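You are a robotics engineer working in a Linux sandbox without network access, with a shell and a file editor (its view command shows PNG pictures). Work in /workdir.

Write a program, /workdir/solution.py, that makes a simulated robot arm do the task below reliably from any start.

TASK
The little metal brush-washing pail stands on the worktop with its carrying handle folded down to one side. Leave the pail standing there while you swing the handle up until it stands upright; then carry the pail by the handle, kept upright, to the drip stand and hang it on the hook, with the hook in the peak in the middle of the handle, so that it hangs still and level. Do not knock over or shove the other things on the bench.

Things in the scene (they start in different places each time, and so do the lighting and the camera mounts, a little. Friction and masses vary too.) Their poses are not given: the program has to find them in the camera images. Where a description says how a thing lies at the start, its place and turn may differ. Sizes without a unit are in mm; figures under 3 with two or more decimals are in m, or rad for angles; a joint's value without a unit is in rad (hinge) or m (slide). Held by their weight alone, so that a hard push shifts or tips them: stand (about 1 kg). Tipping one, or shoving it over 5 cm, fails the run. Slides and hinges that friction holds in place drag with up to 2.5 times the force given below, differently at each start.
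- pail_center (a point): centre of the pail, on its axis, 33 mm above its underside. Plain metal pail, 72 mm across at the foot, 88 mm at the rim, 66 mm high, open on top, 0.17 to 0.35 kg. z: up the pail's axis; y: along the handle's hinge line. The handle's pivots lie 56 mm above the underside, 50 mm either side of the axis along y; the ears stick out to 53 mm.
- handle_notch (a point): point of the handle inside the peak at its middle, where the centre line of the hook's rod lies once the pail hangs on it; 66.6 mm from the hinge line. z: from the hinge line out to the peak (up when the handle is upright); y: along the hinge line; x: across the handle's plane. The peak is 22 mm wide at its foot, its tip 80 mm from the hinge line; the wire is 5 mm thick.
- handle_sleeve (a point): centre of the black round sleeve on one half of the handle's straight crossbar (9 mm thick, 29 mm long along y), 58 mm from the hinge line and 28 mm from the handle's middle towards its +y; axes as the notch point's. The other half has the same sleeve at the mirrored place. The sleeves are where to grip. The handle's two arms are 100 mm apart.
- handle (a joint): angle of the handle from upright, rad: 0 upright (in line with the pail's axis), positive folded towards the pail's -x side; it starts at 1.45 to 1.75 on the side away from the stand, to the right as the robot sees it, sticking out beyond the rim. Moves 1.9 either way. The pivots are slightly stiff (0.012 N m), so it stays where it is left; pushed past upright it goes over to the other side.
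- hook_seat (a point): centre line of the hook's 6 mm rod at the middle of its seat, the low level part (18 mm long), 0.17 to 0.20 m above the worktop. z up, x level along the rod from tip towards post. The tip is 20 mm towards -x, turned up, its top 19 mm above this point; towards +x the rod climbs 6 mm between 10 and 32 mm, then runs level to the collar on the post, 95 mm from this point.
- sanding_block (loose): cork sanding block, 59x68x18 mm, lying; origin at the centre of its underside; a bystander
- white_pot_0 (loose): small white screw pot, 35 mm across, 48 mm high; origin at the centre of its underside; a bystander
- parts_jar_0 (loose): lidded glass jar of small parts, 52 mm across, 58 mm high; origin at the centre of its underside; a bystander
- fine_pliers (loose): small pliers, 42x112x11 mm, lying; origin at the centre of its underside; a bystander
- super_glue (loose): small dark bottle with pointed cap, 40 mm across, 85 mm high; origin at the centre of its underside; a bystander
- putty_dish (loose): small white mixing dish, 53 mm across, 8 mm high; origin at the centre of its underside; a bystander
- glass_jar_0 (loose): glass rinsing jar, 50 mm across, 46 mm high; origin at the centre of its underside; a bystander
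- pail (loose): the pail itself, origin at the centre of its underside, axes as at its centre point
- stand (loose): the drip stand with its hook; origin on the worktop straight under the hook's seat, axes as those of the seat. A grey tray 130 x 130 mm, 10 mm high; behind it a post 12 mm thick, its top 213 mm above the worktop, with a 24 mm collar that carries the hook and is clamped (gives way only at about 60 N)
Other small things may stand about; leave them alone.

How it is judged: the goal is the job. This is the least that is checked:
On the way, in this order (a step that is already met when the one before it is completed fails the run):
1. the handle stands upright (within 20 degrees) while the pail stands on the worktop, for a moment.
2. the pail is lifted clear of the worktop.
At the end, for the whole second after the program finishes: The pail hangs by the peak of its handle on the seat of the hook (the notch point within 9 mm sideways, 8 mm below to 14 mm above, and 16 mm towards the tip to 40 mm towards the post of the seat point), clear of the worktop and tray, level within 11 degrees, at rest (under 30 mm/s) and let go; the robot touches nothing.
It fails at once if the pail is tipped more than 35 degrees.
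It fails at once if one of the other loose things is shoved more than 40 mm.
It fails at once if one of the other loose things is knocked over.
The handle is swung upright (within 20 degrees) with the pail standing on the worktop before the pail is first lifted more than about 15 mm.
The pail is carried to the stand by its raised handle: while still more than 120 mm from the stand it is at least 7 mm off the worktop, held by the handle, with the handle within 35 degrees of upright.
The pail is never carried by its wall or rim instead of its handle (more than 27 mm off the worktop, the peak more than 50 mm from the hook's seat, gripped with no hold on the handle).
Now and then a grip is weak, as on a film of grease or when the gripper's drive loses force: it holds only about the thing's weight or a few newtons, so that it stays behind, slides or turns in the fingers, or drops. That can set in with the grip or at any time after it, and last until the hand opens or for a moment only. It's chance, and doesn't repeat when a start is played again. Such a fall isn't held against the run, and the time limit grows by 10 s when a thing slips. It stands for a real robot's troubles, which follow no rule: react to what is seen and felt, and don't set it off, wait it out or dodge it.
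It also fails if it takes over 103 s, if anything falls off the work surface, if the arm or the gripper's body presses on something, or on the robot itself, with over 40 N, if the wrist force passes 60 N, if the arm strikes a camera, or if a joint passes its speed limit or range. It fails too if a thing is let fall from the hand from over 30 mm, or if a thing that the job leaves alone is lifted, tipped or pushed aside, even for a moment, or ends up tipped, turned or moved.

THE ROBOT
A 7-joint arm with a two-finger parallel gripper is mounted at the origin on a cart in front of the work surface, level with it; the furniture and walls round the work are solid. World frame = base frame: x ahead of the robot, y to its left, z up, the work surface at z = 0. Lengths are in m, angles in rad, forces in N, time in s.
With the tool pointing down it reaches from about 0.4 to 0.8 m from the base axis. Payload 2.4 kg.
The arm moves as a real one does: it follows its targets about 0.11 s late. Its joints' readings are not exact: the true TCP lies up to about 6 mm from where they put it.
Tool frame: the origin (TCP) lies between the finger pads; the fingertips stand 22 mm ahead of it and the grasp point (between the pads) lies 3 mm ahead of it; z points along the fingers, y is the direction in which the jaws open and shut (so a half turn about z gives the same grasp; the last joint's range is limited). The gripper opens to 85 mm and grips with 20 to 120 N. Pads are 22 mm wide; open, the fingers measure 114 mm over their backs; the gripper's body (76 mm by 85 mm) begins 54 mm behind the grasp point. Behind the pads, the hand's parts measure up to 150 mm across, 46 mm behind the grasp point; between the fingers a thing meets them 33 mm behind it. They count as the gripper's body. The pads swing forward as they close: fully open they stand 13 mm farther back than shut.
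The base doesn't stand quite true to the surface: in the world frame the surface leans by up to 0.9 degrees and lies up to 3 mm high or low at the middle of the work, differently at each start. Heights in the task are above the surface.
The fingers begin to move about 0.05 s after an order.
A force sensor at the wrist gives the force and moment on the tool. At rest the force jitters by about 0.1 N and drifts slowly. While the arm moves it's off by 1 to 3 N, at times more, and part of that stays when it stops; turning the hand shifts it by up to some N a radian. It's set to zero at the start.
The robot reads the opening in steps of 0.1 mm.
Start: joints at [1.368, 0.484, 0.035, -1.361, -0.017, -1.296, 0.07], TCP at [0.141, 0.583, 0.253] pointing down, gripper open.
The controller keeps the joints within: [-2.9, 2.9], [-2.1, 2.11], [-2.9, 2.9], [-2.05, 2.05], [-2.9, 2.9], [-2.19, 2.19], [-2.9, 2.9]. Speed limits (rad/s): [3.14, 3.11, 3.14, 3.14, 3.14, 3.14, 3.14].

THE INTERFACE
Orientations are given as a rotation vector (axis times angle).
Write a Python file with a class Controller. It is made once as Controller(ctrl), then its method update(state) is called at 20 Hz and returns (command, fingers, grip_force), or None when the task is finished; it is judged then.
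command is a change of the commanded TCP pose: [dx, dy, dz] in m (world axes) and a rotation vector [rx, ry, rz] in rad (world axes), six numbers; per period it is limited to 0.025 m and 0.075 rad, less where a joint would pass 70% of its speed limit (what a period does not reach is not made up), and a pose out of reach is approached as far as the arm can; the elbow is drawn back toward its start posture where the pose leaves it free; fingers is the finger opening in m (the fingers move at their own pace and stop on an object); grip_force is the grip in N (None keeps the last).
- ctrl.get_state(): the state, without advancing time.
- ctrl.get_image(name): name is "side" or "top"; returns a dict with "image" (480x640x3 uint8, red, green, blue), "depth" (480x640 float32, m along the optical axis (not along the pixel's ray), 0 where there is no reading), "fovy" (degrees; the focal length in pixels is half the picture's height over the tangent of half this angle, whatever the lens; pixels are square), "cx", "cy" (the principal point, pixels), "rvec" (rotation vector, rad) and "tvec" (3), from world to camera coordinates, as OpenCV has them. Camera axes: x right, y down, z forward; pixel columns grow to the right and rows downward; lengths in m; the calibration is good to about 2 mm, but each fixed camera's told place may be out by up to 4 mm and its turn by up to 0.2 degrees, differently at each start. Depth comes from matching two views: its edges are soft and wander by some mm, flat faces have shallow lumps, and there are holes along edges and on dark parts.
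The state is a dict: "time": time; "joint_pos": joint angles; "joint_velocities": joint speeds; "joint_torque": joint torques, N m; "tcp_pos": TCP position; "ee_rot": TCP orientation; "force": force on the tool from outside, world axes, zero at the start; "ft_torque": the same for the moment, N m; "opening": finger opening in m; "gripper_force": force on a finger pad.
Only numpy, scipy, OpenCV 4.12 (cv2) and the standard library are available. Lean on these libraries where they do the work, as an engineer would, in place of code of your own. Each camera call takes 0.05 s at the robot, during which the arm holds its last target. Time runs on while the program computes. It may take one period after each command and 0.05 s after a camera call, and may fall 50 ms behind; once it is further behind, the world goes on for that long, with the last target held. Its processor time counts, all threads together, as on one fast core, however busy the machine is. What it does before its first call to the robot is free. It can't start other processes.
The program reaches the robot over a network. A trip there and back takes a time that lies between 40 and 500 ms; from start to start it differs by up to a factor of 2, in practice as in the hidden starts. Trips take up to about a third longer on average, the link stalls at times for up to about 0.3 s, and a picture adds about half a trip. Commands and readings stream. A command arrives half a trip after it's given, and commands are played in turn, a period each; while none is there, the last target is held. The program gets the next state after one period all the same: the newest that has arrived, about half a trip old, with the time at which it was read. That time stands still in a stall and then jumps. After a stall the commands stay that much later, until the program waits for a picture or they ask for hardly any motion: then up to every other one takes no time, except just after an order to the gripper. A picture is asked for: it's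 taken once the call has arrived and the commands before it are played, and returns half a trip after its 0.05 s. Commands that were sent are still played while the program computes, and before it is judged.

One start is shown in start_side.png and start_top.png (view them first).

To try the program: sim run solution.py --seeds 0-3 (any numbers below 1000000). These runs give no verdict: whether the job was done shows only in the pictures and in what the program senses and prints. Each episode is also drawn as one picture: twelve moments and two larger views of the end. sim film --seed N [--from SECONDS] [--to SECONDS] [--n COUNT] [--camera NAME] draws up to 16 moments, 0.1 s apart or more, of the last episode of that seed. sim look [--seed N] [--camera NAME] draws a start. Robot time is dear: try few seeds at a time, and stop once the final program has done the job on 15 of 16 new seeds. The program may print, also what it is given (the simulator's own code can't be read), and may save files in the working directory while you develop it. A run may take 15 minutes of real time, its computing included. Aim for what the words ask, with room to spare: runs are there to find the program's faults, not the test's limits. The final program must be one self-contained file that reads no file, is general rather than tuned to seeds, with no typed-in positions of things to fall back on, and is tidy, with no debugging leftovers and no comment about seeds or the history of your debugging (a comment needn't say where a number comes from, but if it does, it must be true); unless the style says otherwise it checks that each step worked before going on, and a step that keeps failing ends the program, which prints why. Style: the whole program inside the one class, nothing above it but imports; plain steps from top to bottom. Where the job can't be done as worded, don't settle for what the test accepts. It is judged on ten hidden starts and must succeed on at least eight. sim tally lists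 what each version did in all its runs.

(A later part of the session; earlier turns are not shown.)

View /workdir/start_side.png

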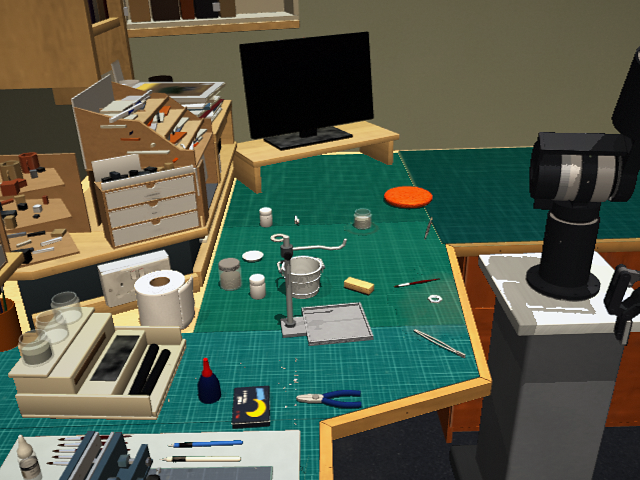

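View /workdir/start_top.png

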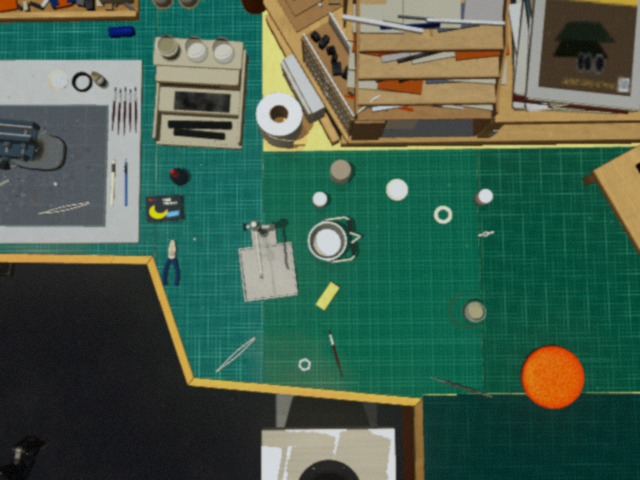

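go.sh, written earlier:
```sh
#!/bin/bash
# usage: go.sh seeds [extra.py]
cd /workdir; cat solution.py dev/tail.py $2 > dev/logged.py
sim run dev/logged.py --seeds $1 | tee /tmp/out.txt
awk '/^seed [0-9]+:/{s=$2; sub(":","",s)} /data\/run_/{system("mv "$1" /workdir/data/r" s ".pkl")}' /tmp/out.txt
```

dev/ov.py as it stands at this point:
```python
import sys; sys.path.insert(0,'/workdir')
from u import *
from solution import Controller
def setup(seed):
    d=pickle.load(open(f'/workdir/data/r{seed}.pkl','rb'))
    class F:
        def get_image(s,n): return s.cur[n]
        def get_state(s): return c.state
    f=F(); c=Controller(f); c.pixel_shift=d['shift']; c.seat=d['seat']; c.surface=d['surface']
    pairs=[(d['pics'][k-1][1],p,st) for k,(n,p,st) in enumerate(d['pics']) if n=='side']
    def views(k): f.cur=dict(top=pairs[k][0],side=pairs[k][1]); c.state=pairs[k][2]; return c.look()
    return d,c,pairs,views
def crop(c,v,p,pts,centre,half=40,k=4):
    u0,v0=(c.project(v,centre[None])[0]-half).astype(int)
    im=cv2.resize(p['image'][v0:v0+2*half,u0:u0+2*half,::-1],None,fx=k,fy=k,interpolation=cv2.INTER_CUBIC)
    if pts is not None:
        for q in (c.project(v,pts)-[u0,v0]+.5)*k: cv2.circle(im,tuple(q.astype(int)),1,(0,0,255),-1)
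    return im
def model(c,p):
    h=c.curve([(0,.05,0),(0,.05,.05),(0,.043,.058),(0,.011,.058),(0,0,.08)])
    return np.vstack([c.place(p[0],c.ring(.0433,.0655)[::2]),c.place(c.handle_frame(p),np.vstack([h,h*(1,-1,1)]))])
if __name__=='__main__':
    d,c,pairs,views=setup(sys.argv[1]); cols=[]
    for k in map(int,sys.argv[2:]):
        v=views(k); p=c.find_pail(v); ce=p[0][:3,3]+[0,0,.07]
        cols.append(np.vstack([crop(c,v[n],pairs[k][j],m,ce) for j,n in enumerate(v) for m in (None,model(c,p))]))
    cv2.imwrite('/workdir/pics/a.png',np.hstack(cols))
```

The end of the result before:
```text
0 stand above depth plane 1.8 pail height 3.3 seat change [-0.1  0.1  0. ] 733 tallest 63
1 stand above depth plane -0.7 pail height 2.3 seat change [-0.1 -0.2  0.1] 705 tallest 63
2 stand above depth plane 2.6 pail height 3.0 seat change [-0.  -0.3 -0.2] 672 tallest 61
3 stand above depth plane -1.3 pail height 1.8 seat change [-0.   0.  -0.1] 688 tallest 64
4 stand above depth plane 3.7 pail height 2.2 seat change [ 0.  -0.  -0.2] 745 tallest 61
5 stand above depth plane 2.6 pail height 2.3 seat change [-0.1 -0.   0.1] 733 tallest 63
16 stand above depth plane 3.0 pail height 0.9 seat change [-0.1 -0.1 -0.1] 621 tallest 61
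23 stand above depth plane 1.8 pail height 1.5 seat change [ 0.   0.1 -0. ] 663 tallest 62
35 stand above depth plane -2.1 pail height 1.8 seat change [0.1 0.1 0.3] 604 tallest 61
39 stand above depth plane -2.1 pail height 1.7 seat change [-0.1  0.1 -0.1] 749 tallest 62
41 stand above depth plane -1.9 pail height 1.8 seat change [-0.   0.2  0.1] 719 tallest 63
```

```bash
cd /workdir; sim run solution.py --seeds 200-203 | grep -v -e drawn -e printed: ; sim run solution.py --seeds 204-207 | grep -v -e drawn -e printed:
cat > dev/ends.py <<'E'
import cv2,numpy as np,glob,os,sys
t=[]
for s in range(int(sys.argv[1]),int(sys.argv[2])+1):
    im=cv2.imread(max(glob.glob(f'/workdir/pics/film_*_{s}.png'),key=os.path.getmtime))
    a=cv2.resize(im[840:1030,780:1000],None,fx=2.2,fy=2.2,interpolation=cv2.INTER_CUBIC); b=cv2.resize(im[810:1000,170:390],None,fx=2.2,fy=2.2,interpolation=cv2.INTER_CUBIC)
    cv2.putText(a,str(s),(5,25),0,.9,(255,255,255),2); t.append(np.vstack([a,b]))
cv2.imwrite('/workdir/pics/a.png',np.vstack([np.hstack(t[i:i+4]) for i in range(0,len(t),4)]))
E
python3 dev/ends.py 200 207
```

View /workdir/pics/a.png

```text
seed 200: ran (49.11 s, 1.72 s of it while the program computed)
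  peaks (forces smoothed over 0.04 s; joint_speed as a share of its limit): {'wrist_N': 6.46, 'joint_speed': 0.54}
    The pail hangs still, 1.6 degrees off level.
    Done.
seed 201: ran (47.61 s, 1.55 s of it while the program computed)
  peaks (forces smoothed over 0.04 s; joint_speed as a share of its limit): {'wrist_N': 6.83, 'joint_speed': 0.53}
    The pail hangs still, 0.5 degrees off level.
    Done.
seed 202: ran (48.07 s, 1.44 s of it while the program computed)
  peaks (forces smoothed over 0.04 s; joint_speed as a share of its limit): {'wrist_N': 4.74, 'joint_speed': 0.54}
    The pail hangs still, 1.2 degrees off level.
    Done.
seed 203: ran (84.86 s, 3.42 s of it while the program computed)
  peaks (forces smoothed over 0.04 s; joint_speed as a share of its limit): {'wrist_N': 6.57, 'joint_speed': 0.56}
    Trying again: the grip does not build up its force.
    Trying again: the grip does not build up its force.
    Trying again: the grip does not build up its force.
    The pail hangs still, 2.0 degrees off level.
    Done.
4 run
seed 204: ran (51.5 s, 1.33 s of it while the program computed)
  peaks (forces smoothed over 0.04 s; joint_speed as a share of its limit): {'wrist_N': 7.83, 'joint_speed': 0.58}
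    The pail hangs still, 1.0 degrees off level.
    Done.
seed 205: ran (50.93 s, 1.52 s of it while the program computed)
  peaks (forces smoothed over 0.04 s; joint_speed as a share of its limit): {'wrist_N': 8.21, 'joint_speed': 0.58}
    The pail hangs still, 0.8 degrees off level.
    Done.
seed 206: ran (50.92 s, 1.77 s of it while the program computed)
  peaks (forces smoothed over 0.04 s; joint_speed as a share of its limit): {'wrist_N': 5.0, 'joint_speed': 0.54}
    The pail hangs still, 1.5 degrees off level.
    Done.
seed 207: ran (51.18 s, 1.34 s of it while the program computed)
  peaks (forces smoothed over 0.04 s; joint_speed as a share of its limit): {'wrist_N': 3.66, 'joint_speed': 0.51}
    The pail hangs still, 0.4 degrees off level.
    Done.
4 run
```

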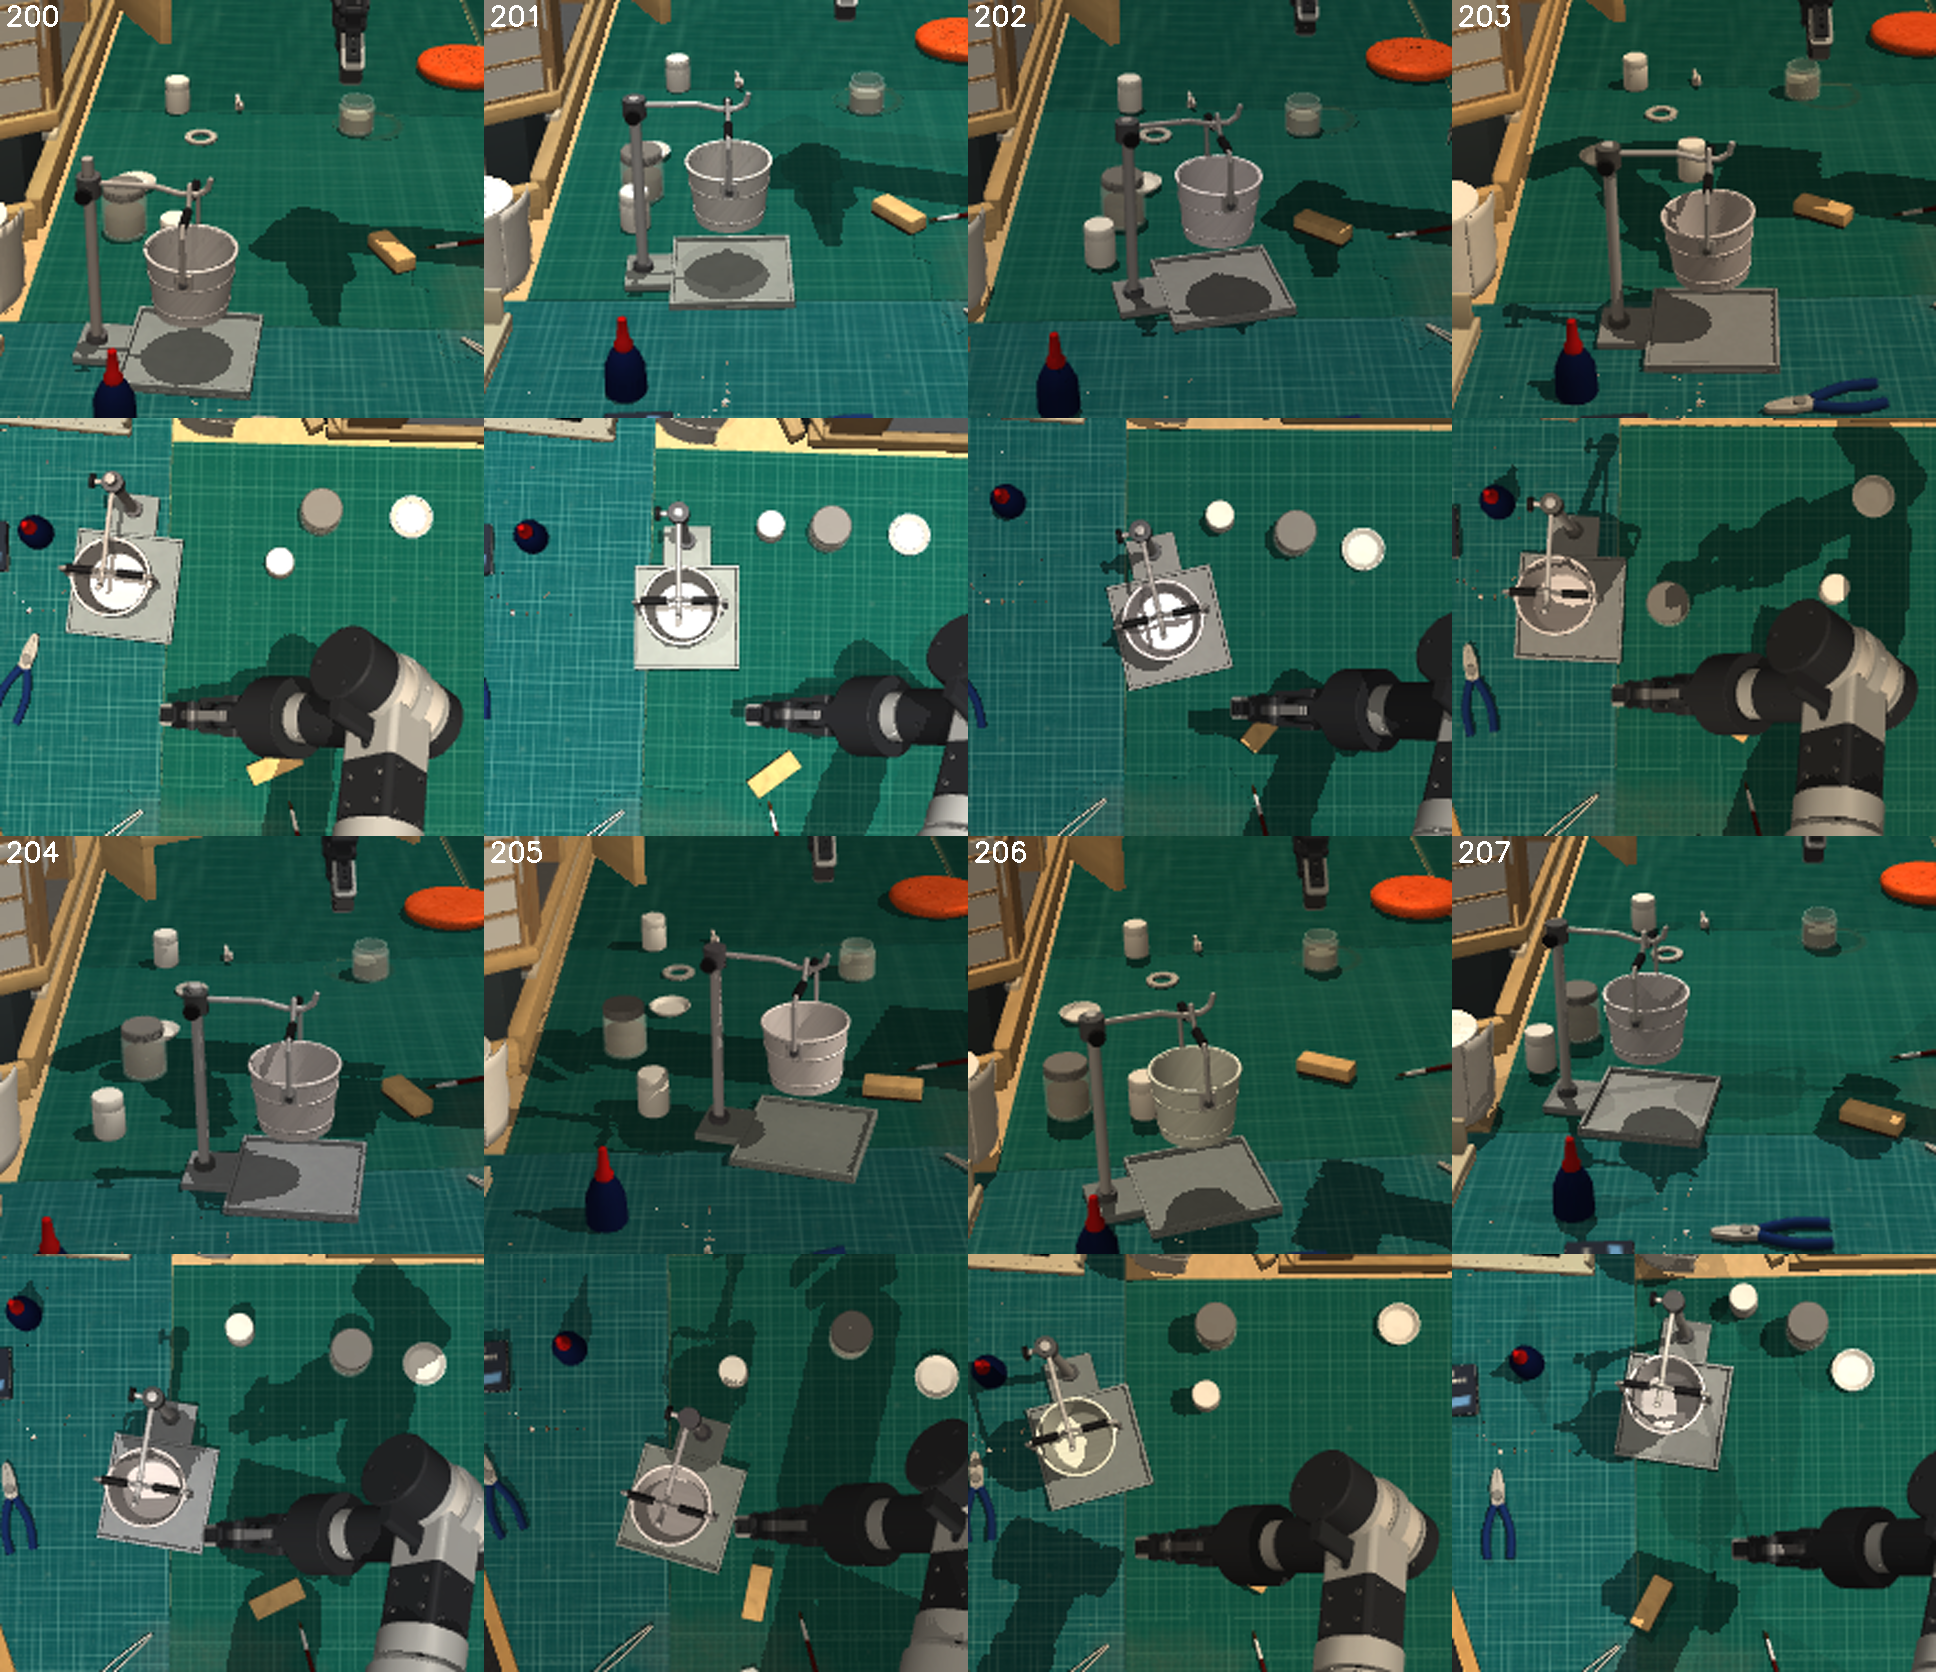

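```bash
cd /workdir; cp $(ls -t pics/film_*_203.png | head -1) pics/b.png; sim film --seed 203 --from 9 --to 50 --n 16; dev/go.sh 203
```

View /workdir/pics/b.png

```text
picture: /workdir/pics/part_6_203.png
seed 203: ran (74.3 s, 3.08 s of it while the program computed)
  peaks (forces smoothed over 0.04 s; joint_speed as a share of its limit): {'wrist_N': 6.81, 'joint_speed': 0.56}
  printed:
    6.2 shift {'top': array([-3.,  1.]), 'side': array([3.1, 1. ])} [0.82, 1.48]
    6.2 seat [597.0, 208.1, 197.5] [-0.3, -0.3, -2.6] [1.29, 1.3]
    6.2 pail [676.1, -3.1, 4.7] [-0.4, 0.3, 78.5] handle 90.0 [1.32, 1.48]
    6.2 swing_handle_up
    6.2 room [0, 30]
    14.4 pail [675.9, -0.2, 4.8] [0.1, -1.4, 79.9] handle 57.7 [1.29, 1.32, 1.49]
    17.8 let_go_and_stand_back
    23.4 pail [682.3, -7.7, 9.2] [6.7, -3.8, -84.0] handle -59.8 [1.26, 1.3, 0.78]
    23.4 swing_handle_up
    23.4 room [27]
    Trying again: the grip does not build up its force.
    29.0 let_go_and_stand_back
    33.7 pail [682.3, -7.6, 9.1] [6.6, -3.8, -84.1] handle -60.2 [1.27, 1.32, 0.82]
    33.7 swing_handle_up
    33.7 room [27]
    Trying again: the grip does not build up its force.
    39.4 let_go_and_stand_back
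    44.2 pail [675.2, -2.3, 4.2] [-0.2, -1.8, 81.1] handle 3.7 [1.27, 1.31, 1.31]
    44.2 grip
    44.2 room [63]
    49.0 carry_to_hook
    49.0 room [59]
    55.2 held [3.5, 4.8, -0.1] [-0.0, 0.0, -0.0] [1.33, 1.44]
    58.3 hang
    58.6 lower
    64.1 touch 41.4 [0.3 0.4 3.8]
    64.1 let_go_and_stand_back
    69.7 pail [600.1, 209.0, 75.3] [0.3, 1.1, -2.5] handle 3.9 [1.32, 1.08] notch [0.9, 0.5, 0.2] [0.6, -2.4, 0.1]
    The pail hangs still, 2.3 degrees off level.
    Done.
    /workdir/data/run_917192639.pkl
seed 203 drawn, picture: /workdir/pics/film_49_203.png
1 run
```

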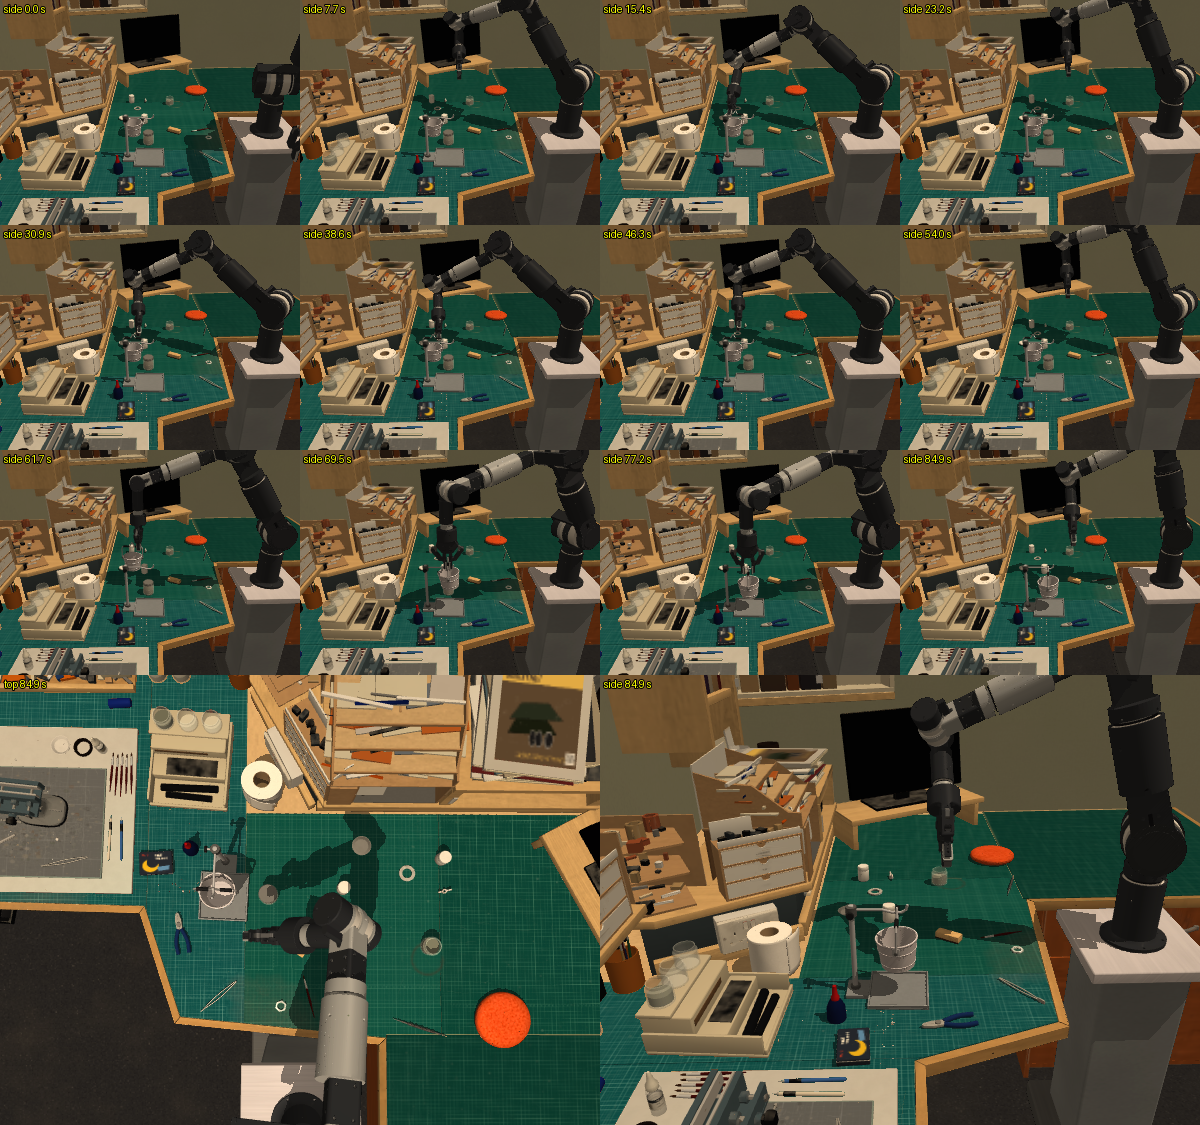

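```bash
cd /workdir && wc -l solution.py && cat solution.py
```

```bash
cd /workdir && cat dev/st4.py dev/ov.py dev/go.sh dev/ends.py; ls data; sim tally
```

```text
798 solution.py
import cv2
import numpy as np
from numpy.linalg import inv, norm
from scipy.interpolate import PchipInterpolator
from scipy.optimize import differential_evolution
from scipy.spatial import cKDTree
from scipy.spatial.transform import Rotation, Slerp


class Controller:
    """Swings the pail's handle up, carries the pail by it and hangs it on the hook.

    Poses are 4x4 matrices in the world frame; lengths in m, angles in rad. A pail is a pair
    (pose of its body, angle of its handle). Steps that move the arm are generators which
    yield one command per period.
    """

    class Failed(Exception):
        """The job cannot go on."""

    class Blocked(Failed):
        """The hand or its load has run into something."""

    class Slipped(Exception):
        """The pail has moved in the fingers or has left them."""

    PERIOD = 0.05
    WORK_AREA = np.array([[0.34, -0.40], [0.76, 0.38]])  # searched for the pail and the stand
    TRAVEL_HEIGHT = 0.26  # the empty hand passes over everything on the mat, the stand too
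    OPEN = 0.085
    GRIP_FORCE = 70.0

    SHOULDER = np.array([0, 0, 0.268])
    WRIST = 0.292           # behind the TCP
    STRETCH = (0.46, 0.81)  # shoulder to wrist, with the elbow well within its range

    HINGE = 0.056        # above the pail's underside
    BAR = 0.058          # sleeves, from the hinge line
    NOTCH = 0.0666       # from the hinge line
    SLEEVE = 0.009       # thickness
    GRIP_OFFSET = 0.030  # pads' middle from the handle's middle
    THREADING = 0.041    # notch above the seat when the hook passes between rim and crossbar
    UPRIGHT = np.radians(5)        # handle angles: good enough to carry the pail
    CLEAR_OF_RIM = np.radians(62)  # raised enough for both fingers to close on a sleeve

    # How a curve shows in a picture: the channel, and (pixels across the curve, weight) pairs.
    WIRE = ("light", ((0.0, 1.0), (-2.2, -0.5), (2.2, -0.5)))
    DARK_BAR = ("green", ((0.0, -1.0), (-3.2, 0.5), (3.2, 0.5)))
    EDGE = ("plain", ((-0.8, 1.0), (0.8, -1.0)))
    HUE_EDGE = ("hue", ((-1.2, 1.0), (1.2, -1.0)))  # less exact, but blind to shadows

    def __init__(self, ctrl):
        self.ctrl = ctrl
        self.state = None
        self.target = None   # commanded pose of the TCP
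        self.fingers = self.OPEN
        self.holding = False
        self.pixel_shift = {"top": np.zeros(2), "side": np.zeros(2)}
        self.surface = None  # frame of the worktop
        self.seat = None     # frame of the hook's seat
        self.clutter = None  # points on the things that are to be left alone
        self.stand_points = None    # points on the hook and the post
        self.body_in_handle = None  # pose of the gripped pail's body in its handle's frame
        self.steps = self.job()

    def update(self, state):
        self.state = state
        try:
            return next(self.steps), self.fingers, self.GRIP_FORCE
        except StopIteration:
            print("Done.")
        except self.Failed as reason:
            print(f"Stopped: {reason}.")
        return None

    # ------------------------------------------------------------------ the job

    def job(self):
        self.target = self.hand_pose()

        # Survey the bench, and line the cameras up with the arm by showing them its fingers.
        views = self.look(frames=2)
        self.surface = self.find_surface(views)
        yield from self.align_cameras(views)
        self.seat = self.find_hook(views)
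        pail = self.find_pail(views)
        self.map_obstacles(views["top"], pail)

        # Each round does what the pail needs next, then looks at the outcome.
        for _ in range(7):
            try:
                if abs(pail[1]) > self.UPRIGHT:
                    yield from self.swing_handle_up(pail)
                else:
                    held = yield from self.grip(pail)
                    held = yield from self.carry_to_hook(pail, held)
                    yield from self.hang(held)
            except self.Slipped as reason:
                print(f"Trying again: {reason}.")
            yield from self.let_go_and_stand_back()
            pail = self.find_pail(self.look())
            if self.is_on_hook(pail[0]):
                yield from self.confirm_hanging(pail[0])
                return
        raise self.Failed("the pail still does not hang after repeated tries")

    def align_cameras(self, views):
        """Shifts each camera's picture so that the fingertips appear where the arm puts them."""
        spots = np.array([[x, y, 0.16] for x in np.arange(0.48, 0.59, 0.02)
                          for y in np.arange(-0.26, -0.09, 0.02)])
        background = 0.0
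        for view in views.values():
            litter = cv2.blur(np.float32(view["plain"] > -25), (25, 25))
            background = background + self.sample(litter, self.project(view, spots))
        cost = background + 0.1 * norm(spots - spots.mean(0), axis=1)

        self.fingers = 0.0
        halfway = self.blend(self.target, self.slanted_hand(spots.mean(0)), 0.5)
        halfway[:3, 3] = [*(0.5 * halfway[:2, 3] / norm(halfway[:2, 3])), self.TRAVEL_HEIGHT + 0.07]
        way = [halfway]
        for _ in range(3):
            spot = spots[np.argmin(cost)]
            goal = self.slanted_hand(spot)
            yield from self.move([*way, self.raised(goal), goal], speed=0.40)
            shifts = {name: self.find_fingertips(view) for name, view in self.look(2, ceiling=np.inf).items()}
            if all(shift is not None for shift in shifts.values()):
                self.pixel_shift = shifts
                return
            cost[norm(spots - spot, axis=1) < 0.05] += 1
            way = []
        raise self.Failed("the cameras do not show the fingertips")

    def swing_handle_up(self, pail):
        """Clamps a sleeve and turns the hand about the hinge line.

        A folded handle lies too close to the rim for the inner finger, so the outer pad
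        first slides under the sleeve and lifts it clear.
        """
        plans = (self.plan_swing(pail, along, slant, lean)
                 for lean in np.radians([0, -15, 15, -28, 28]) for slant in np.radians([55, 45, 35])
                 for along in (0.030, -0.030, 0.037, -0.037))
        path, openings = self.roomiest(plans, "beside the handle")
        folded = abs(pail[1]) > self.CLEAR_OF_RIM

        self.fingers = openings[0]
        yield from self.travel(path[0])
        yield from self.move(path[1:2], speed=0.07, max_force=8, settle=False)
        if folded:
            yield from self.move(path[2:-2], speed=0.05, max_force=8, settle=False)
            yield from self.move(path[-2:], openings[-2:], speed=0.06, max_force=8, settle=False)
        unloaded = yield from self.steady_force()
        yield from self.clamp()
        if folded:  # the pad may have drawn the pail along a little
            pail = self.find_pail(self.look())

        # Turn, yielding up or down so that the pail keeps resting lightly on the worktop.
        turn, _ = self.smooth_path(self.turn_upright(pail, self.target), speed=0.15)
        sink = 0.0
        for pose in turn:
            pressure = self.state["force"][2] - unloaded[2]
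            if pressure > 25:
                raise self.Failed("the handle jams")
            sink += 0.0015 * abs(pail[1]) / len(turn) + 0.0003 * (1.5 - pressure) * self.PERIOD
            yield from self.step(self.frame((0, 0, -sink)) @ pose)

    def plan_swing(self, pail, along, slant, lean):
        """The room that a swing leaves, and its hand poses and openings up to the clamping."""
        body, angle = pail
        if angle < 0:
            body, angle = body @ self.frame(turn=(0, 0, np.pi)), -angle
        side = np.sign(body[1, 0])
        clamp_at = min(angle, self.CLEAR_OF_RIM)
        slant = min(slant, clamp_at)

        def hand(swing, opening, off_centre=0.0, depth=0.016):
            """The hand with the sleeve off_centre towards the outer pad, depth from the fingertips."""
            sleeve = self.handle_frame((body, swing)) @ self.frame((0, side * along, self.BAR))
            return (sleeve @ self.frame(turn=(0, swing - slant, 0)) @ self.frame(turn=(side * lean, 0, 0))
                    @ self.frame((off_centre, 0, self.fingertip(opening) - depth))
                    @ self.pointing_down(-side * np.pi / 2)), opening

        stages = []
        if angle > clamp_at:
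            start = max(angle + 0.1, 1.8) if angle > 1.3 else angle + 0.12
            on_pad = (self.OPEN - self.SLEEVE) / 2
            for swing, depth in zip(np.linspace(start, clamp_at, 5), np.linspace(0.017, 0.013, 5)):
                stages.append(hand(swing, self.OPEN, on_pad, depth))
            stages.append(hand(clamp_at, self.OPEN, on_pad - 0.007, 0.013))
        stages.append(hand(clamp_at, 0.026))
        stages.insert(0, (stages[0][0] @ self.frame((0, 0, -0.045)), stages[0][1]))
        path, openings = map(list, zip(*stages))
        turn = self.turn_upright((body, clamp_at), path[-1])
        return self.room(path + turn, openings + [0.028] * len(turn)), (path, openings)

    def turn_upright(self, pail, hand):
        """The poses through which a hand that holds the handle sets it upright."""
        held = inv(self.handle_frame(pail)) @ hand
        return [self.handle_frame((pail[0], angle)) @ held for angle in np.linspace(pail[1], 0, 7)[1:]]

    def grip(self, pail):
        """Clamps the sleeve on the -y side of the handle. Returns the handle's frame in the hand."""
        handle = self.handle_frame(pail)
        half_turn = self.frame(turn=(0, 0, np.pi))
        heading = np.degrees(np.arctan2(handle[1, 1], handle[0, 1]))
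        if not -135 < heading < 45:  # keeps the last joint in range here and at the hook
            handle, heading = handle @ half_turn, (heading + 360) % 360 - 180
        choices = [(handle, np.pi / 2)] + ([(handle @ half_turn, -np.pi / 2)] if heading > -50 else [])

        opening = 0.030
        plans = []
        for lean in np.radians([0, 15, 30]):  # away from the peak, to keep clear of the hook
            for handle, twist in choices:
                hand = (handle @ self.frame((0, -self.GRIP_OFFSET, self.BAR), (lean, 0, 0))
                        @ self.frame((0, 0, 0.003)) @ self.pointing_down(twist))
                above = hand @ self.frame((0, 0, -0.05))
                plans.append((self.room([above, hand], [opening] * 2), (handle, above, hand)))
        handle, above, hand = self.roomiest(plans, "above the handle", enough=0.008)

        self.fingers = opening
        yield from self.travel(above)
        yield from self.move([hand], speed=0.08, max_force=8)
        yield from self.clamp()
        self.body_in_handle = inv(handle) @ pail[0]
        return inv(self.hand_pose()) @ handle

    def clamp(self):
        yield from self.move_fingers(0.0, seconds=0.6)
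        if not (yield from self.wait(1.5, until=lambda: self.state["gripper_force"] > self.GRIP_FORCE / 2)):
            raise self.Slipped("the grip does not build up its force")
        self.holding = True
        self.check_hold()

    def carry_to_hook(self, pail, held):
        """Carries the pail low to the stand, checks its hold, and threads the handle over the tip."""
        start = self.target
        x, y, _ = (inv(self.seat) @ pail[0])[:3, 3]
        if y < -0.08:  # to the right of the hook
            places = [(-0.040, -0.110), (-0.015, -0.110), (0.010, -0.110)]
        else:
            places = [(min(x, -0.075), y), (min(x, -0.055), y)]
        plans = (self.plan_carry(pail[0], held, place) for place in places)
        beside, lifted, waiting = self.roomiest(plans, "next to the stand", enough=0.008)
        yield from self.move([lifted], speed=0.08, max_force=15, settle=False)
        yield from self.move([waiting], speed=0.20, max_force=15)

        seen = self.find_held_handle(held)
        if seen is None or self.has_shifted(held, seen):
            yield from self.set_down([lifted], start)
            raise self.Slipped("the pail had shifted in the fingers")

        rise = [self.hand_at_hook(seen, min(beside[0], -0.045), 0.6 * beside[1], self.THREADING - 0.003),
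                self.hand_at_hook(seen, -0.055, 0, self.THREADING)]
        yield from self.move(rise, speed=0.15, max_force=12)
        try:
            yield from self.move([self.hand_at_hook(seen, 0, 0, self.THREADING)],
                                 speed=0.06, max_force=6.5, settle=False)
        except self.Blocked:
            yield from self.move(rise[-1:], speed=0.08, max_force=45, settle=False)
            yield from self.set_down([rise[0], waiting, lifted], start)
            raise self.Slipped("the handle caught on the tip of the hook")
        return seen

    def plan_carry(self, body, held, beside):
        """The room at a waiting place (x, y from the seat), and the poses that pass over the clutter to it."""
        stop = self.seat @ (*beside, 0, 1)
        corridor = self.curve([body[:3, 3], stop[:3], self.seat[:3, 3]])
        below = cKDTree(corridor[:, :2]).query(self.clutter[:, :2])[0] < 0.065
        lift = self.height(self.clutter[below]).max(initial=0.010) + 0.025
        lifted = self.frame((0, 0, lift - self.height(body[:3, 3]))) @ self.target
        waiting = self.hand_at_hook(held, *beside, lift + self.HINGE + self.NOTCH - self.height(self.seat[:3, 3]))
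        return self.room([waiting], [self.SLEEVE]), (beside, lifted, waiting)

    def set_down(self, way_back, start):
        yield from self.move(way_back, speed=0.20, max_force=20)
        yield from self.lower(self.target[2, 3] - start[2, 3], speed=0.015)

    def hang(self, held):
        """Lowers the peak onto the seat until the hook is felt to take the weight."""
        for _ in range(3):
            above = self.hand_at_hook(held, 0, 0, self.THREADING)
            yield from self.move([above], speed=0.06)
            depth = yield from self.lower(self.THREADING + 0.007, speed=0.020, creep=0.022)
            if depth is not None and depth > self.THREADING - 0.008:
                return
            # The pail has turned in the fingers, or the rod has missed the peak: measure again.
            yield from self.move([above], speed=0.06)
            seen = self.find_held_handle(held)
            held = held if seen is None else seen
        raise self.Failed("the hook does not find the peak of the handle")

    def let_go_and_stand_back(self):
        """Opens the fingers gently and takes the hand out of the cameras' way."""
        self.holding = False
        if self.fingers < self.SLEEVE:
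            self.fingers = min(self.state["opening"], self.SLEEVE) - 0.001
            yield from self.move_fingers(0.012, seconds=0.7)
            yield from self.move_fingers(0.028, seconds=0.3)
            yield from self.wait(1.5, until=lambda: self.state["opening"] > 0.025)
        y = self.target[1, 3]
        yield from self.move([self.target @ self.frame((0, 0, -0.045))], speed=0.10, settle=False)
< truncated lines 302-498 >
...e + 0.15:
            step, score = turned, turned_score
        return inv(hand) @ pivot @ self.nudge(step) @ to_handle if score > 0.7 else None

    def fit_body(self, views, guess, spans):
        pivot = self.frame((0, 0, 0.050))
        evidence = self.body_model(views, guess)
        step, score = self.best_fit(lambda q: evidence(guess @ pivot @ self.nudge(q) @ inv(pivot)), spans)
        return guess @ pivot @ self.nudge(step) @ inv(pivot), score

    def body_model(self, views, guess):
        """Returns a function that scores poses of the pail's body near the guess."""
        rim = self.ring(0.0433, 0.0655)
        shape = np.vstack([self.ring(0.0365, 0), self.ring(0.0455, 0.063), self.ring(0.0455, 0.067)])
        parts = [(views["top"], rim, self.WIRE), (views["side"], rim, self.WIRE),
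                 (views["top"], self.outline(views["top"], self.ring(0.0472, 0.0655), guess), self.EDGE),
                 (views["side"], self.outline(views["side"], shape, guess), self.EDGE)]
        return lambda poses: sum(self.evidence(view, poses, curve, look) / len(curve)
                                 for view, curve, look in parts) / len(parts)

    def handle_evidence(self, views, handles):
        """Scores frames of the handle by its black sleeves and its wire, which is bright where lit."""
        sleeve = self.curve([(0, 0.040, self.BAR), (0, 0.016, self.BAR)])
        wires = (self.curve([(0, 0.050, 0.014), (0, 0.050, 0.050), (0, 0.044, 0.057)]),
                 self.curve([(0, 0.011, self.BAR), (0, 0, 0.080)]))
        total = 0.0
        for view in views.values():
            for mirror in ((1, 1, 1), (1, -1, 1)):
                total += 1.5 * self.evidence(view, handles, sleeve * mirror, self.DARK_BAR)
                total += sum(self.evidence(view, handles, wire * mirror, self.WIRE, floor=0) for wire in wires)
        return total / (4 * (1.5 * len(sleeve) + sum(map(len, wires))))

    def map_obstacles(self, top, pail):
        """Keeps the raised points of the top view that belong to neither pail nor stand."""
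        points = self.cloud(top)
        points[..., 2] -= np.median(self.height(points[self.in_work_area(points)]))  # most of them are mat
        points = points[self.in_work_area(points, margin=0.12) & (self.height(points) > 0.010)]
        handle = self.place(self.handle_frame(pail), self.curve(
            [(0, 0.05, 0), (0, 0.05, self.BAR), (0, 0, self.BAR), (0, 0, 0.08),
             (0, 0, self.BAR), (0, -0.05, self.BAR), (0, -0.05, 0)]))
        on_pail = ((norm(points[:, :2] - pail[0][:2, 3], axis=1) < 0.062)
                   | (cKDTree(handle[:, :2]).query(points[:, :2])[0] < 0.018))
        x, y, _ = self.place(inv(self.seat), points).T
        on_stand = (x > -0.07) & (x < np.where(abs(y) < 0.045, 0.125, 0.07)) & (abs(y) < 0.07)
        self.clutter = points[~on_pail & ~on_stand][::3]

    # ------------------------------------------------------------------ pictures

    def look(self, frames=1, ceiling=0.30):
        """Takes pictures with both cameras. What is above the ceiling (the arm) is blanked."""
        views = {}
        for name in ("top", "side"):
            shots = [self.ctrl.get_image(name) for _ in range(frames if name == "top" else 1)]
            shot = shots[0]
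            colour = np.mean([each["image"] for each in shots], axis=0, dtype=np.float32)
            view = views[name] = {
                "name": name,
                "camera": self.frame(shot["tvec"], shot["rvec"]),
                "focal": colour.shape[0] / 2 / np.tan(np.radians(shot["fovy"]) / 2),
                "centre": np.array([shot["cx"], shot["cy"]]),
                "depth": cv2.medianBlur(shot["depth"], 3),
                "light": np.minimum(colour[..., 0], colour[..., 2]),
                "green": colour[..., 1].copy(),
                "plain": np.minimum(colour[..., 0] - colour[..., 1], 0),  # 0, less on the green mat
            }
            view["hue"] = 100 * view["plain"] / (view["green"] + 10)
            view["hidden"] = np.float32(self.cloud(view)[..., 2] > ceiling)
        self.state = self.ctrl.get_state()
        return views

    def project(self, view, points):
        seen = self.place(view["camera"], points)
        return view["focal"] * seen[..., :2] / seen[..., 2:] + view["centre"] + self.pixel_shift[view["name"]]

    def cloud(self, view, at_height=None):
        """World point of each pixel: by its depth (NaN in holes), or where its ray meets a height."""
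        rows, columns = np.indices(view["depth"].shape, dtype=np.float32)
        u, v = view["centre"] + self.pixel_shift[view["name"]]
        pose = inv(view["camera"])
        rays = np.dstack([(columns - u) / view["focal"], (rows - v) / view["focal"], np.ones_like(rows)])
        rays = rays @ pose[:3, :3].T
        if at_height is None:
            depth = np.where(view["depth"] > 0, view["depth"], np.nan)
        else:
            depth = (at_height - pose[2, 3]) / rays[..., 2]
        return pose[:3, 3] + rays * depth[..., None]

    @staticmethod
    def sample(image, pixels):
        grid = np.float32(pixels).reshape(-1, pixels.shape[-2], 2)
        return cv2.remap(image, grid, None, cv2.INTER_CUBIC).reshape(pixels.shape[:-1])

    def contrast(self, view, pixels, look):
        """How clearly each point of a curve in the picture has the given look."""
        channel, taps = look
        across = np.gradient(pixels, axis=-2)[..., ::-1] * (1, -1)
        across /= np.hypot(across[..., :1], across[..., 1:]) + 1e-9
        response = sum(weight * self.sample(view[channel], pixels + offset * across) for offset, weight in taps)
        return np.arcsinh(response / 20) * (self.sample(view["hidden"], pixels) < 0.5)

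    def evidence(self, view, poses, curve, look, floor=-np.inf):
        pixels = self.project(view, self.place(poses, curve))
        return np.maximum(self.contrast(view, pixels, look), floor).sum(-1)

    def outline(self, view, corners, pose=np.eye(4)):
        """The curve on a convex part that forms its silhouette in a view."""
        pixels = np.float32(self.project(view, self.place(pose, corners)))
        hull = cv2.convexHull(pixels, returnPoints=False)[:, 0]
        return self.curve(corners[np.append(hull, hull[0])])

    @staticmethod
    def best_fit(score, spans):
        """The parameters within +-spans that score highest, and their score."""
        result = differential_evolution(
            lambda population: -score(population.T), [(-span, span) for span in spans],
            popsize=20, maxiter=70, tol=0.002, polish=False, vectorized=True, updating="deferred", seed=0)
        return result.x, -result.fun

    # ------------------------------------------------------------------ motion

    def smooth_path(self, poses, speed):
        """One pose per period from the present target through the poses, and the waypoint count at each."""
        poses = np.array([self.target, *poses])
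        turns = Rotation.from_matrix(poses[:, :3, :3])
        legs = np.hypot(norm(np.diff(poses[:, :3, 3], axis=0), axis=1),
                        0.30 * (turns[1:] * turns[:-1].inv()).magnitude())
        knots = np.append(0, np.cumsum(legs + 1e-6))
        phase = np.linspace(0, 1, max(int(1.5 * knots[-1] / speed / self.PERIOD), 6) + 1)[1:]
        progress = np.minimum(knots[-1] * phase ** 2 * (3 - 2 * phase), knots[-1])
        path = self.frame(PchipInterpolator(knots, poses[:, :3, 3])(progress),
                          Slerp(knots, turns)(progress).as_rotvec())
        return path, np.interp(progress, knots, np.arange(len(knots)))

    def move(self, poses, openings=None, speed=0.2, max_force=25.0, settle=True):
        """Moves smoothly through the poses; with settle, waits there and takes out any error."""
        openings = [self.fingers, *(openings or [])]
        for pose, passed in zip(*self.smooth_path(poses, speed)):
            if norm(self.state["force"]) > max_force:
                raise self.Blocked("the hand has run into something")
            self.fingers = np.interp(passed, np.arange(len(openings)), openings)
            yield from self.step(pose)
        if settle:
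            yield from self.settle()

    def settle(self):
        """Waits for the arm to reach its target and makes up any motion that it has left out."""
        goal = self.target

        def arrived():
            shift, turn = np.split(self.difference(self.hand_pose(), goal), 2)
            return norm(shift) < 0.0012 and norm(turn) < 0.01

        for _ in range(3):
            if (yield from self.wait(1.5, until=arrived)):
                return
            self.target = self.hand_pose()
            yield from self.move([goal], speed=0.08, settle=False)
        raise self.Failed("the arm cannot reach the pose it needs")

    def travel(self, goal):
        yield from self.move([self.raised(self.target), self.raised(goal), goal], speed=0.30)

    def lower(self, distance, speed, creep=0.0):
        """Goes down until the load is borne and returns how far that was, or None if it is not.

        The hand slows for the last stretch (creep) and on contact, and gives way to sideways pushes.
        """
        start = self.target
        rest = yield from self.steady_force()
        pushes = [np.zeros(3)] * 4
        aside, depth, patience = np.zeros(2), 0.0, 3.0
        while patience > 0:
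            yield from self.step(self.frame((*aside, -depth)) @ start)
            pushes = pushes[1:] + [self.state["force"] - rest]
            *sideways, upward = np.mean(pushes, axis=0)
            if upward > 1.3 and norm(sideways) < max(1.0, 0.3 * upward):
                break
            aside += 0.003 * self.PERIOD * (sideways - np.clip(sideways, -0.4, 0.4))
            aside = np.clip(aside, -0.007, 0.007)
            pace = speed if depth < distance - creep else 0.005
            pace *= np.clip(1.5 - norm([*sideways, upward]) / 1.4, 0, 1)
            depth = min(depth + pace * self.PERIOD, distance)
            if pace < 0.001 or depth == distance:
                patience -= self.PERIOD * (3 if depth == distance else 1)
        if upward < 1.0:
            return None
        depth = start[2, 3] - self.state["tcp_pos"][2]
        yield from self.move([self.frame((*aside, -depth)) @ start], speed=0.03, max_force=45, settle=False)
        return depth

    def steady_force(self):
        readings = []
        for _ in range(6):
            yield from self.step(self.target)
            readings.append(self.state["force"])
        return np.mean(readings, axis=0)

    def move_fingers(self, opening, seconds):
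        for width in np.linspace(self.fingers, opening, round(seconds / self.PERIOD)):
            self.fingers = width
            yield from self.step(self.target)

    def wait(self, seconds, until=lambda: False):
        """Holds still; returns whether the condition came true in time."""
        for _ in range(round(seconds / self.PERIOD)):
            if until():
                break
            yield from self.step(self.target)
        return until()

    def step(self, pose):
        """One period's command."""
        self.check_hold()
        command = self.difference(self.target, pose)
        self.target = pose
        yield command

    # ------------------------------------------------------------------ geometry

    def hand_pose(self):
        return self.frame(self.state["tcp_pos"], self.state["ee_rot"])

    def handle_frame(self, pail):
        """Origin on the hinge line, z towards the peak."""
        body, angle = pail
        return body @ self.frame((0, 0, self.HINGE), np.multiply.outer(angle, (0, -1, 0)))

    def hand_at_hook(self, held, x, y, z):
        """The hand's pose that holds the handle plumb across the rod, its notch at x, y, z from the seat."""
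        heading = np.arctan2(self.seat[1, 0], self.seat[0, 0])
        notch = self.frame(self.place(self.seat, np.array([[x, y, z]]))[0], (0, 0, heading + np.pi))
        return notch @ self.frame((0, 0, -self.NOTCH)) @ inv(held)

    def pointing_down(self, heading):
        return self.frame(turn=(0, 0, heading)) @ self.frame(turn=(np.pi, 0, 0))

    def slanted_hand(self, position):
        """Reaching in from the right, so that the arm hides nothing to the left of the fingers."""
        return self.frame(position, (np.pi / 4, 0, 0)) @ self.pointing_down(0)

    def raised(self, pose):
        return self.frame((0, 0, max(self.TRAVEL_HEIGHT - pose[2, 3], 0))) @ pose

    def on_surface(self, point):
        return self.surface @ self.frame(self.place(inv(self.surface), point[None])[0] * (1, 1, 0))

    def height(self, points):
        return (points - self.surface[:3, 3]) @ self.surface[:3, 2]

    def in_work_area(self, points, margin=0.0, below=0.45):
        low, high = self.WORK_AREA + [[-margin], [margin]]
        return np.all((points[..., :2] > low) & (points[..., :2] < high), axis=-1) & (points[..., 2] < below)

    def nudge(self, parameters):
        return self.frame(parameters[..., :3], parameters[..., 3:6])

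    def blend(self, first, second, share):
        shift, turn = np.split(share * self.difference(first, second), 2)
        pose = self.frame(turn=turn) @ first
        pose[:3, 3] = first[:3, 3] + shift
        return pose

    @staticmethod
    def difference(first, second):
        turn = Rotation.from_matrix(second[:3, :3] @ first[:3, :3].T)
        return np.append(second[:3, 3] - first[:3, 3], turn.as_rotvec())

    @staticmethod
    def fingertip(opening):
        """How far the fingertips stand ahead of the TCP."""
        return 0.022 - 0.013 * (opening / 0.085) ** 2.7

    @staticmethod
    def frame(shift=(0, 0, 0), turn=(0, 0, 0)):
        """A pose, or a stack of poses, from translation and rotation vector."""
        shift, turn = (np.array(part, dtype=float) for part in np.broadcast_arrays(shift, turn))
        pose = np.zeros(shift.shape[:-1] + (4, 4))
        pose[..., :3, :3] = Rotation.from_rotvec(turn).as_matrix()
        pose[..., :3, 3] = shift
        pose[..., 3, 3] = 1
        return pose

    @staticmethod
    def place(pose, points):
        return points @ np.swapaxes(pose[..., :3, :3], -1, -2) + pose[..., None, :3, 3]

    @staticmethod
    def curve(corners):
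        """Points about 3 mm apart along a polyline."""
        corners = np.array(corners, dtype=float)
        length = np.append(0, np.cumsum(norm(np.diff(corners, axis=0), axis=1)))
        stops = np.linspace(0, length[-1], int(length[-1] / 0.003) + 2)
        return np.column_stack([np.interp(stops, length, column) for column in corners.T])

    @staticmethod
    def ring(radius, height):
        angles = np.linspace(0, 2 * np.pi, 72, endpoint=False)
        return np.column_stack([radius * np.cos(angles), radius * np.sin(angles), np.full(72, height)])

    @staticmethod
    def box(low, high):
        return np.stack(np.meshgrid(*zip(low, high)), axis=-1).reshape(-1, 3)
```

```text
from ov import *
import time
om=cv2.minMaxLoc
for seed in sys.argv[1:]:
    d,c,pairs,views=setup(seed); names=[n for n,_,_ in d['pics']]
    ks=[0]+sorted({names[:m[2]].count('side')-1 for m in d['marks'] if m[3][0]=='pail'}|{len(pairs)-1})[1:]
    for k in ks:
        v=views(k); S=[]
        def mm(r): o=om(r); S.append('c%.2f'%o[1]); return o
        cv2.minMaxLoc=mm; ob=Controller.fit_body
        def fb(*a): r=ob(c,*a); S.append('%.2f'%r[1]); return r
        c.fit_body=fb; t=time.process_time()
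        try: p=c.find_pail(v); o=(p[0][:3,3]*1e3).round().tolist(),round(np.degrees(np.arccos(p[0][2,2])),1),round(np.degrees(p[1]),1),round(float(c.handle_evidence(v,c.handle_frame(p))),2)
        except Exception as e: o=e
        print(seed,k,S,*o,'%.1fs'%(time.process_time()-t))
import sys; sys.path.insert(0,'/workdir')
from u import *
from solution import Controller
def setup(seed):
    d=pickle.load(open(f'/workdir/data/r{seed}.pkl','rb'))
    class F:
        def get_image(s,n): return s.cur[n]
        def get_state(s): return c.state
    f=F(); c=Controller(f); c.pixel_shift=d['shift']; c.seat=d['seat']; c.surface=d['surface']
    pairs=[(d['pics'][k-1][1],p,st) for k,(n,p,st) in enumerate(d['pics']) if n=='side']
    def views(k): f.cur=dict(top=pairs[k][0],side=pairs[k][1]); c.state=pairs[k][2]; return c.look()
    return d,c,pairs,views
def crop(c,v,p,pts,centre,half=40,k=4):
    u0,v0=(c.project(v,centre[None])[0]-half).astype(int)
    im=cv2.resize(p['image'][v0:v0+2*half,u0:u0+2*half,::-1],None,fx=k,fy=k,interpolation=cv2.INTER_CUBIC)
    if pts is not None:
        for q in (c.project(v,pts)-[u0,v0]+.5)*k: cv2.circle(im,tuple(q.astype(int)),1,(0,0,255),-1)
    return im
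def model(c,p):
    h=c.curve([(0,.05,0),(0,.05,.05),(0,.043,.058),(0,.011,.058),(0,0,.08)])
    return np.vstack([c.place(p[0],c.ring(.0433,.0655)[::2]),c.place(c.handle_frame(p),np.vstack([h,h*(1,-1,1)]))])
if __name__=='__main__':
    d,c,pairs,views=setup(sys.argv[1]); cols=[]
    for k in map(int,sys.argv[2:]):
        v=views(k); p=c.find_pail(v); ce=p[0][:3,3]+[0,0,.07]
        cols.append(np.vstack([crop(c,v[n],pairs[k][j],m,ce) for j,n in enumerate(v) for m in (None,model(c,p))]))
    cv2.imwrite('/workdir/pics/a.png',np.hstack(cols))
#!/bin/bash
# usage: go.sh seeds [extra.py]
cd /workdir; cat solution.py dev/tail.py $2 > dev/logged.py
sim run dev/logged.py --seeds $1 | tee /tmp/out.txt
awk '/^seed [0-9]+:/{s=$2; sub(":","",s)} /data\/run_/{system("mv "$1" /workdir/data/r" s ".pkl")}' /tmp/out.txt
import cv2,numpy as np,glob,os,sys
t=[]
for s in range(int(sys.argv[1]),int(sys.argv[2])+1):
    im=cv2.imread(max(glob.glob(f'/workdir/pics/film_*_{s}.png'),key=os.path.getmtime))
    a=cv2.resize(im[840:1030,780:1000],None,fx=2.2,fy=2.2,interpolation=cv2.INTER_CUBIC); b=cv2.resize(im[810:1000,170:390],None,fx=2.2,fy=2.2,interpolation=cv2.INTER_CUBIC)
    cv2.putText(a,str(s),(5,25),0,.9,(255,255,255),2); t.append(np.vstack([a,b]))
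cv2.imwrite('/workdir/pics/a.png',np.vstack([np.hstack(t[i:i+4]) for i in range(0,len(t),4)]))
kin.pkl
probe.pkl
r0.pkl
r1.pkl
r16.pkl
r2.pkl
r203.pkl
r23.pkl
r3.pkl
r35.pkl
r39.pkl
r4.pkl
r41.pkl
r5.pkl
s0.pkl
s1.pkl
s2.pkl
s3.pkl
s4.pkl
s5.pkl
versions 1-4: 9 runs
version 5, dev/logged.py: 3 runs, on seeds 0-2; peak wrist force 2 N, highest fall 0 mm, largest shift of a thing to be left alone 0 mm
version 6, dev/logged.py: 1 runs, on seeds 0; peak wrist force 9 N, highest fall 0 mm, largest shift of a thing to be left alone 0 mm
version 7, dev/logged.py: 2 runs, on seeds 0-1; peak wrist force 5 N, highest fall 0 mm, largest shift of a thing to be left alone 0 mm
version 8, dev/logged.py: 4 runs, on seeds 2-5; peak wrist force 10 N, highest fall 0 mm, largest shift of a thing to be left alone 0 mm
version 9, dev/logged.py: 1 runs, on seeds 2; peak wrist force 1 N, highest fall 0 mm, largest shift of a thing to be left alone 0 mm
version 10, dev/logged.py: 6 runs, on seeds 2,16,23,35,39,41; peak wrist force 9 N, highest fall 1 mm, largest shift of a thing to be left alone 0 mm
version 11, dev/logged.py: 4 runs, on seeds 0-3; peak wrist force 8 N, highest fall 65 mm, largest shift of a thing to be left alone 0 mm
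version 12, dev/logged.py: 5 runs, on seeds 2,4-5,23,39; peak wrist force 10 N, highest fall 64 mm, largest shift of a thing to be left alone 0 mm
version 13, dev/logged.py: 1 runs, on seeds 5; peak wrist force 6 N, highest fall 0 mm, largest shift of a thing to be left alone 0 mm
version 14, solution.py: 4 runs, on seeds 100-103; peak wrist force 8 N, highest fall 0 mm, largest shift of a thing to be left alone 0 mm
version 15, solution.py as it stands: 8 runs, on seeds 200-207; peak wrist force 8 N, highest fall 0 mm, largest shift of a thing to be left alone 0 mm
version 16, dev/logged.py: 1 runs, on seeds 203; peak wrist force 7 N, highest fall 0 mm, largest shift of a thing to be left alone 0 mm
```

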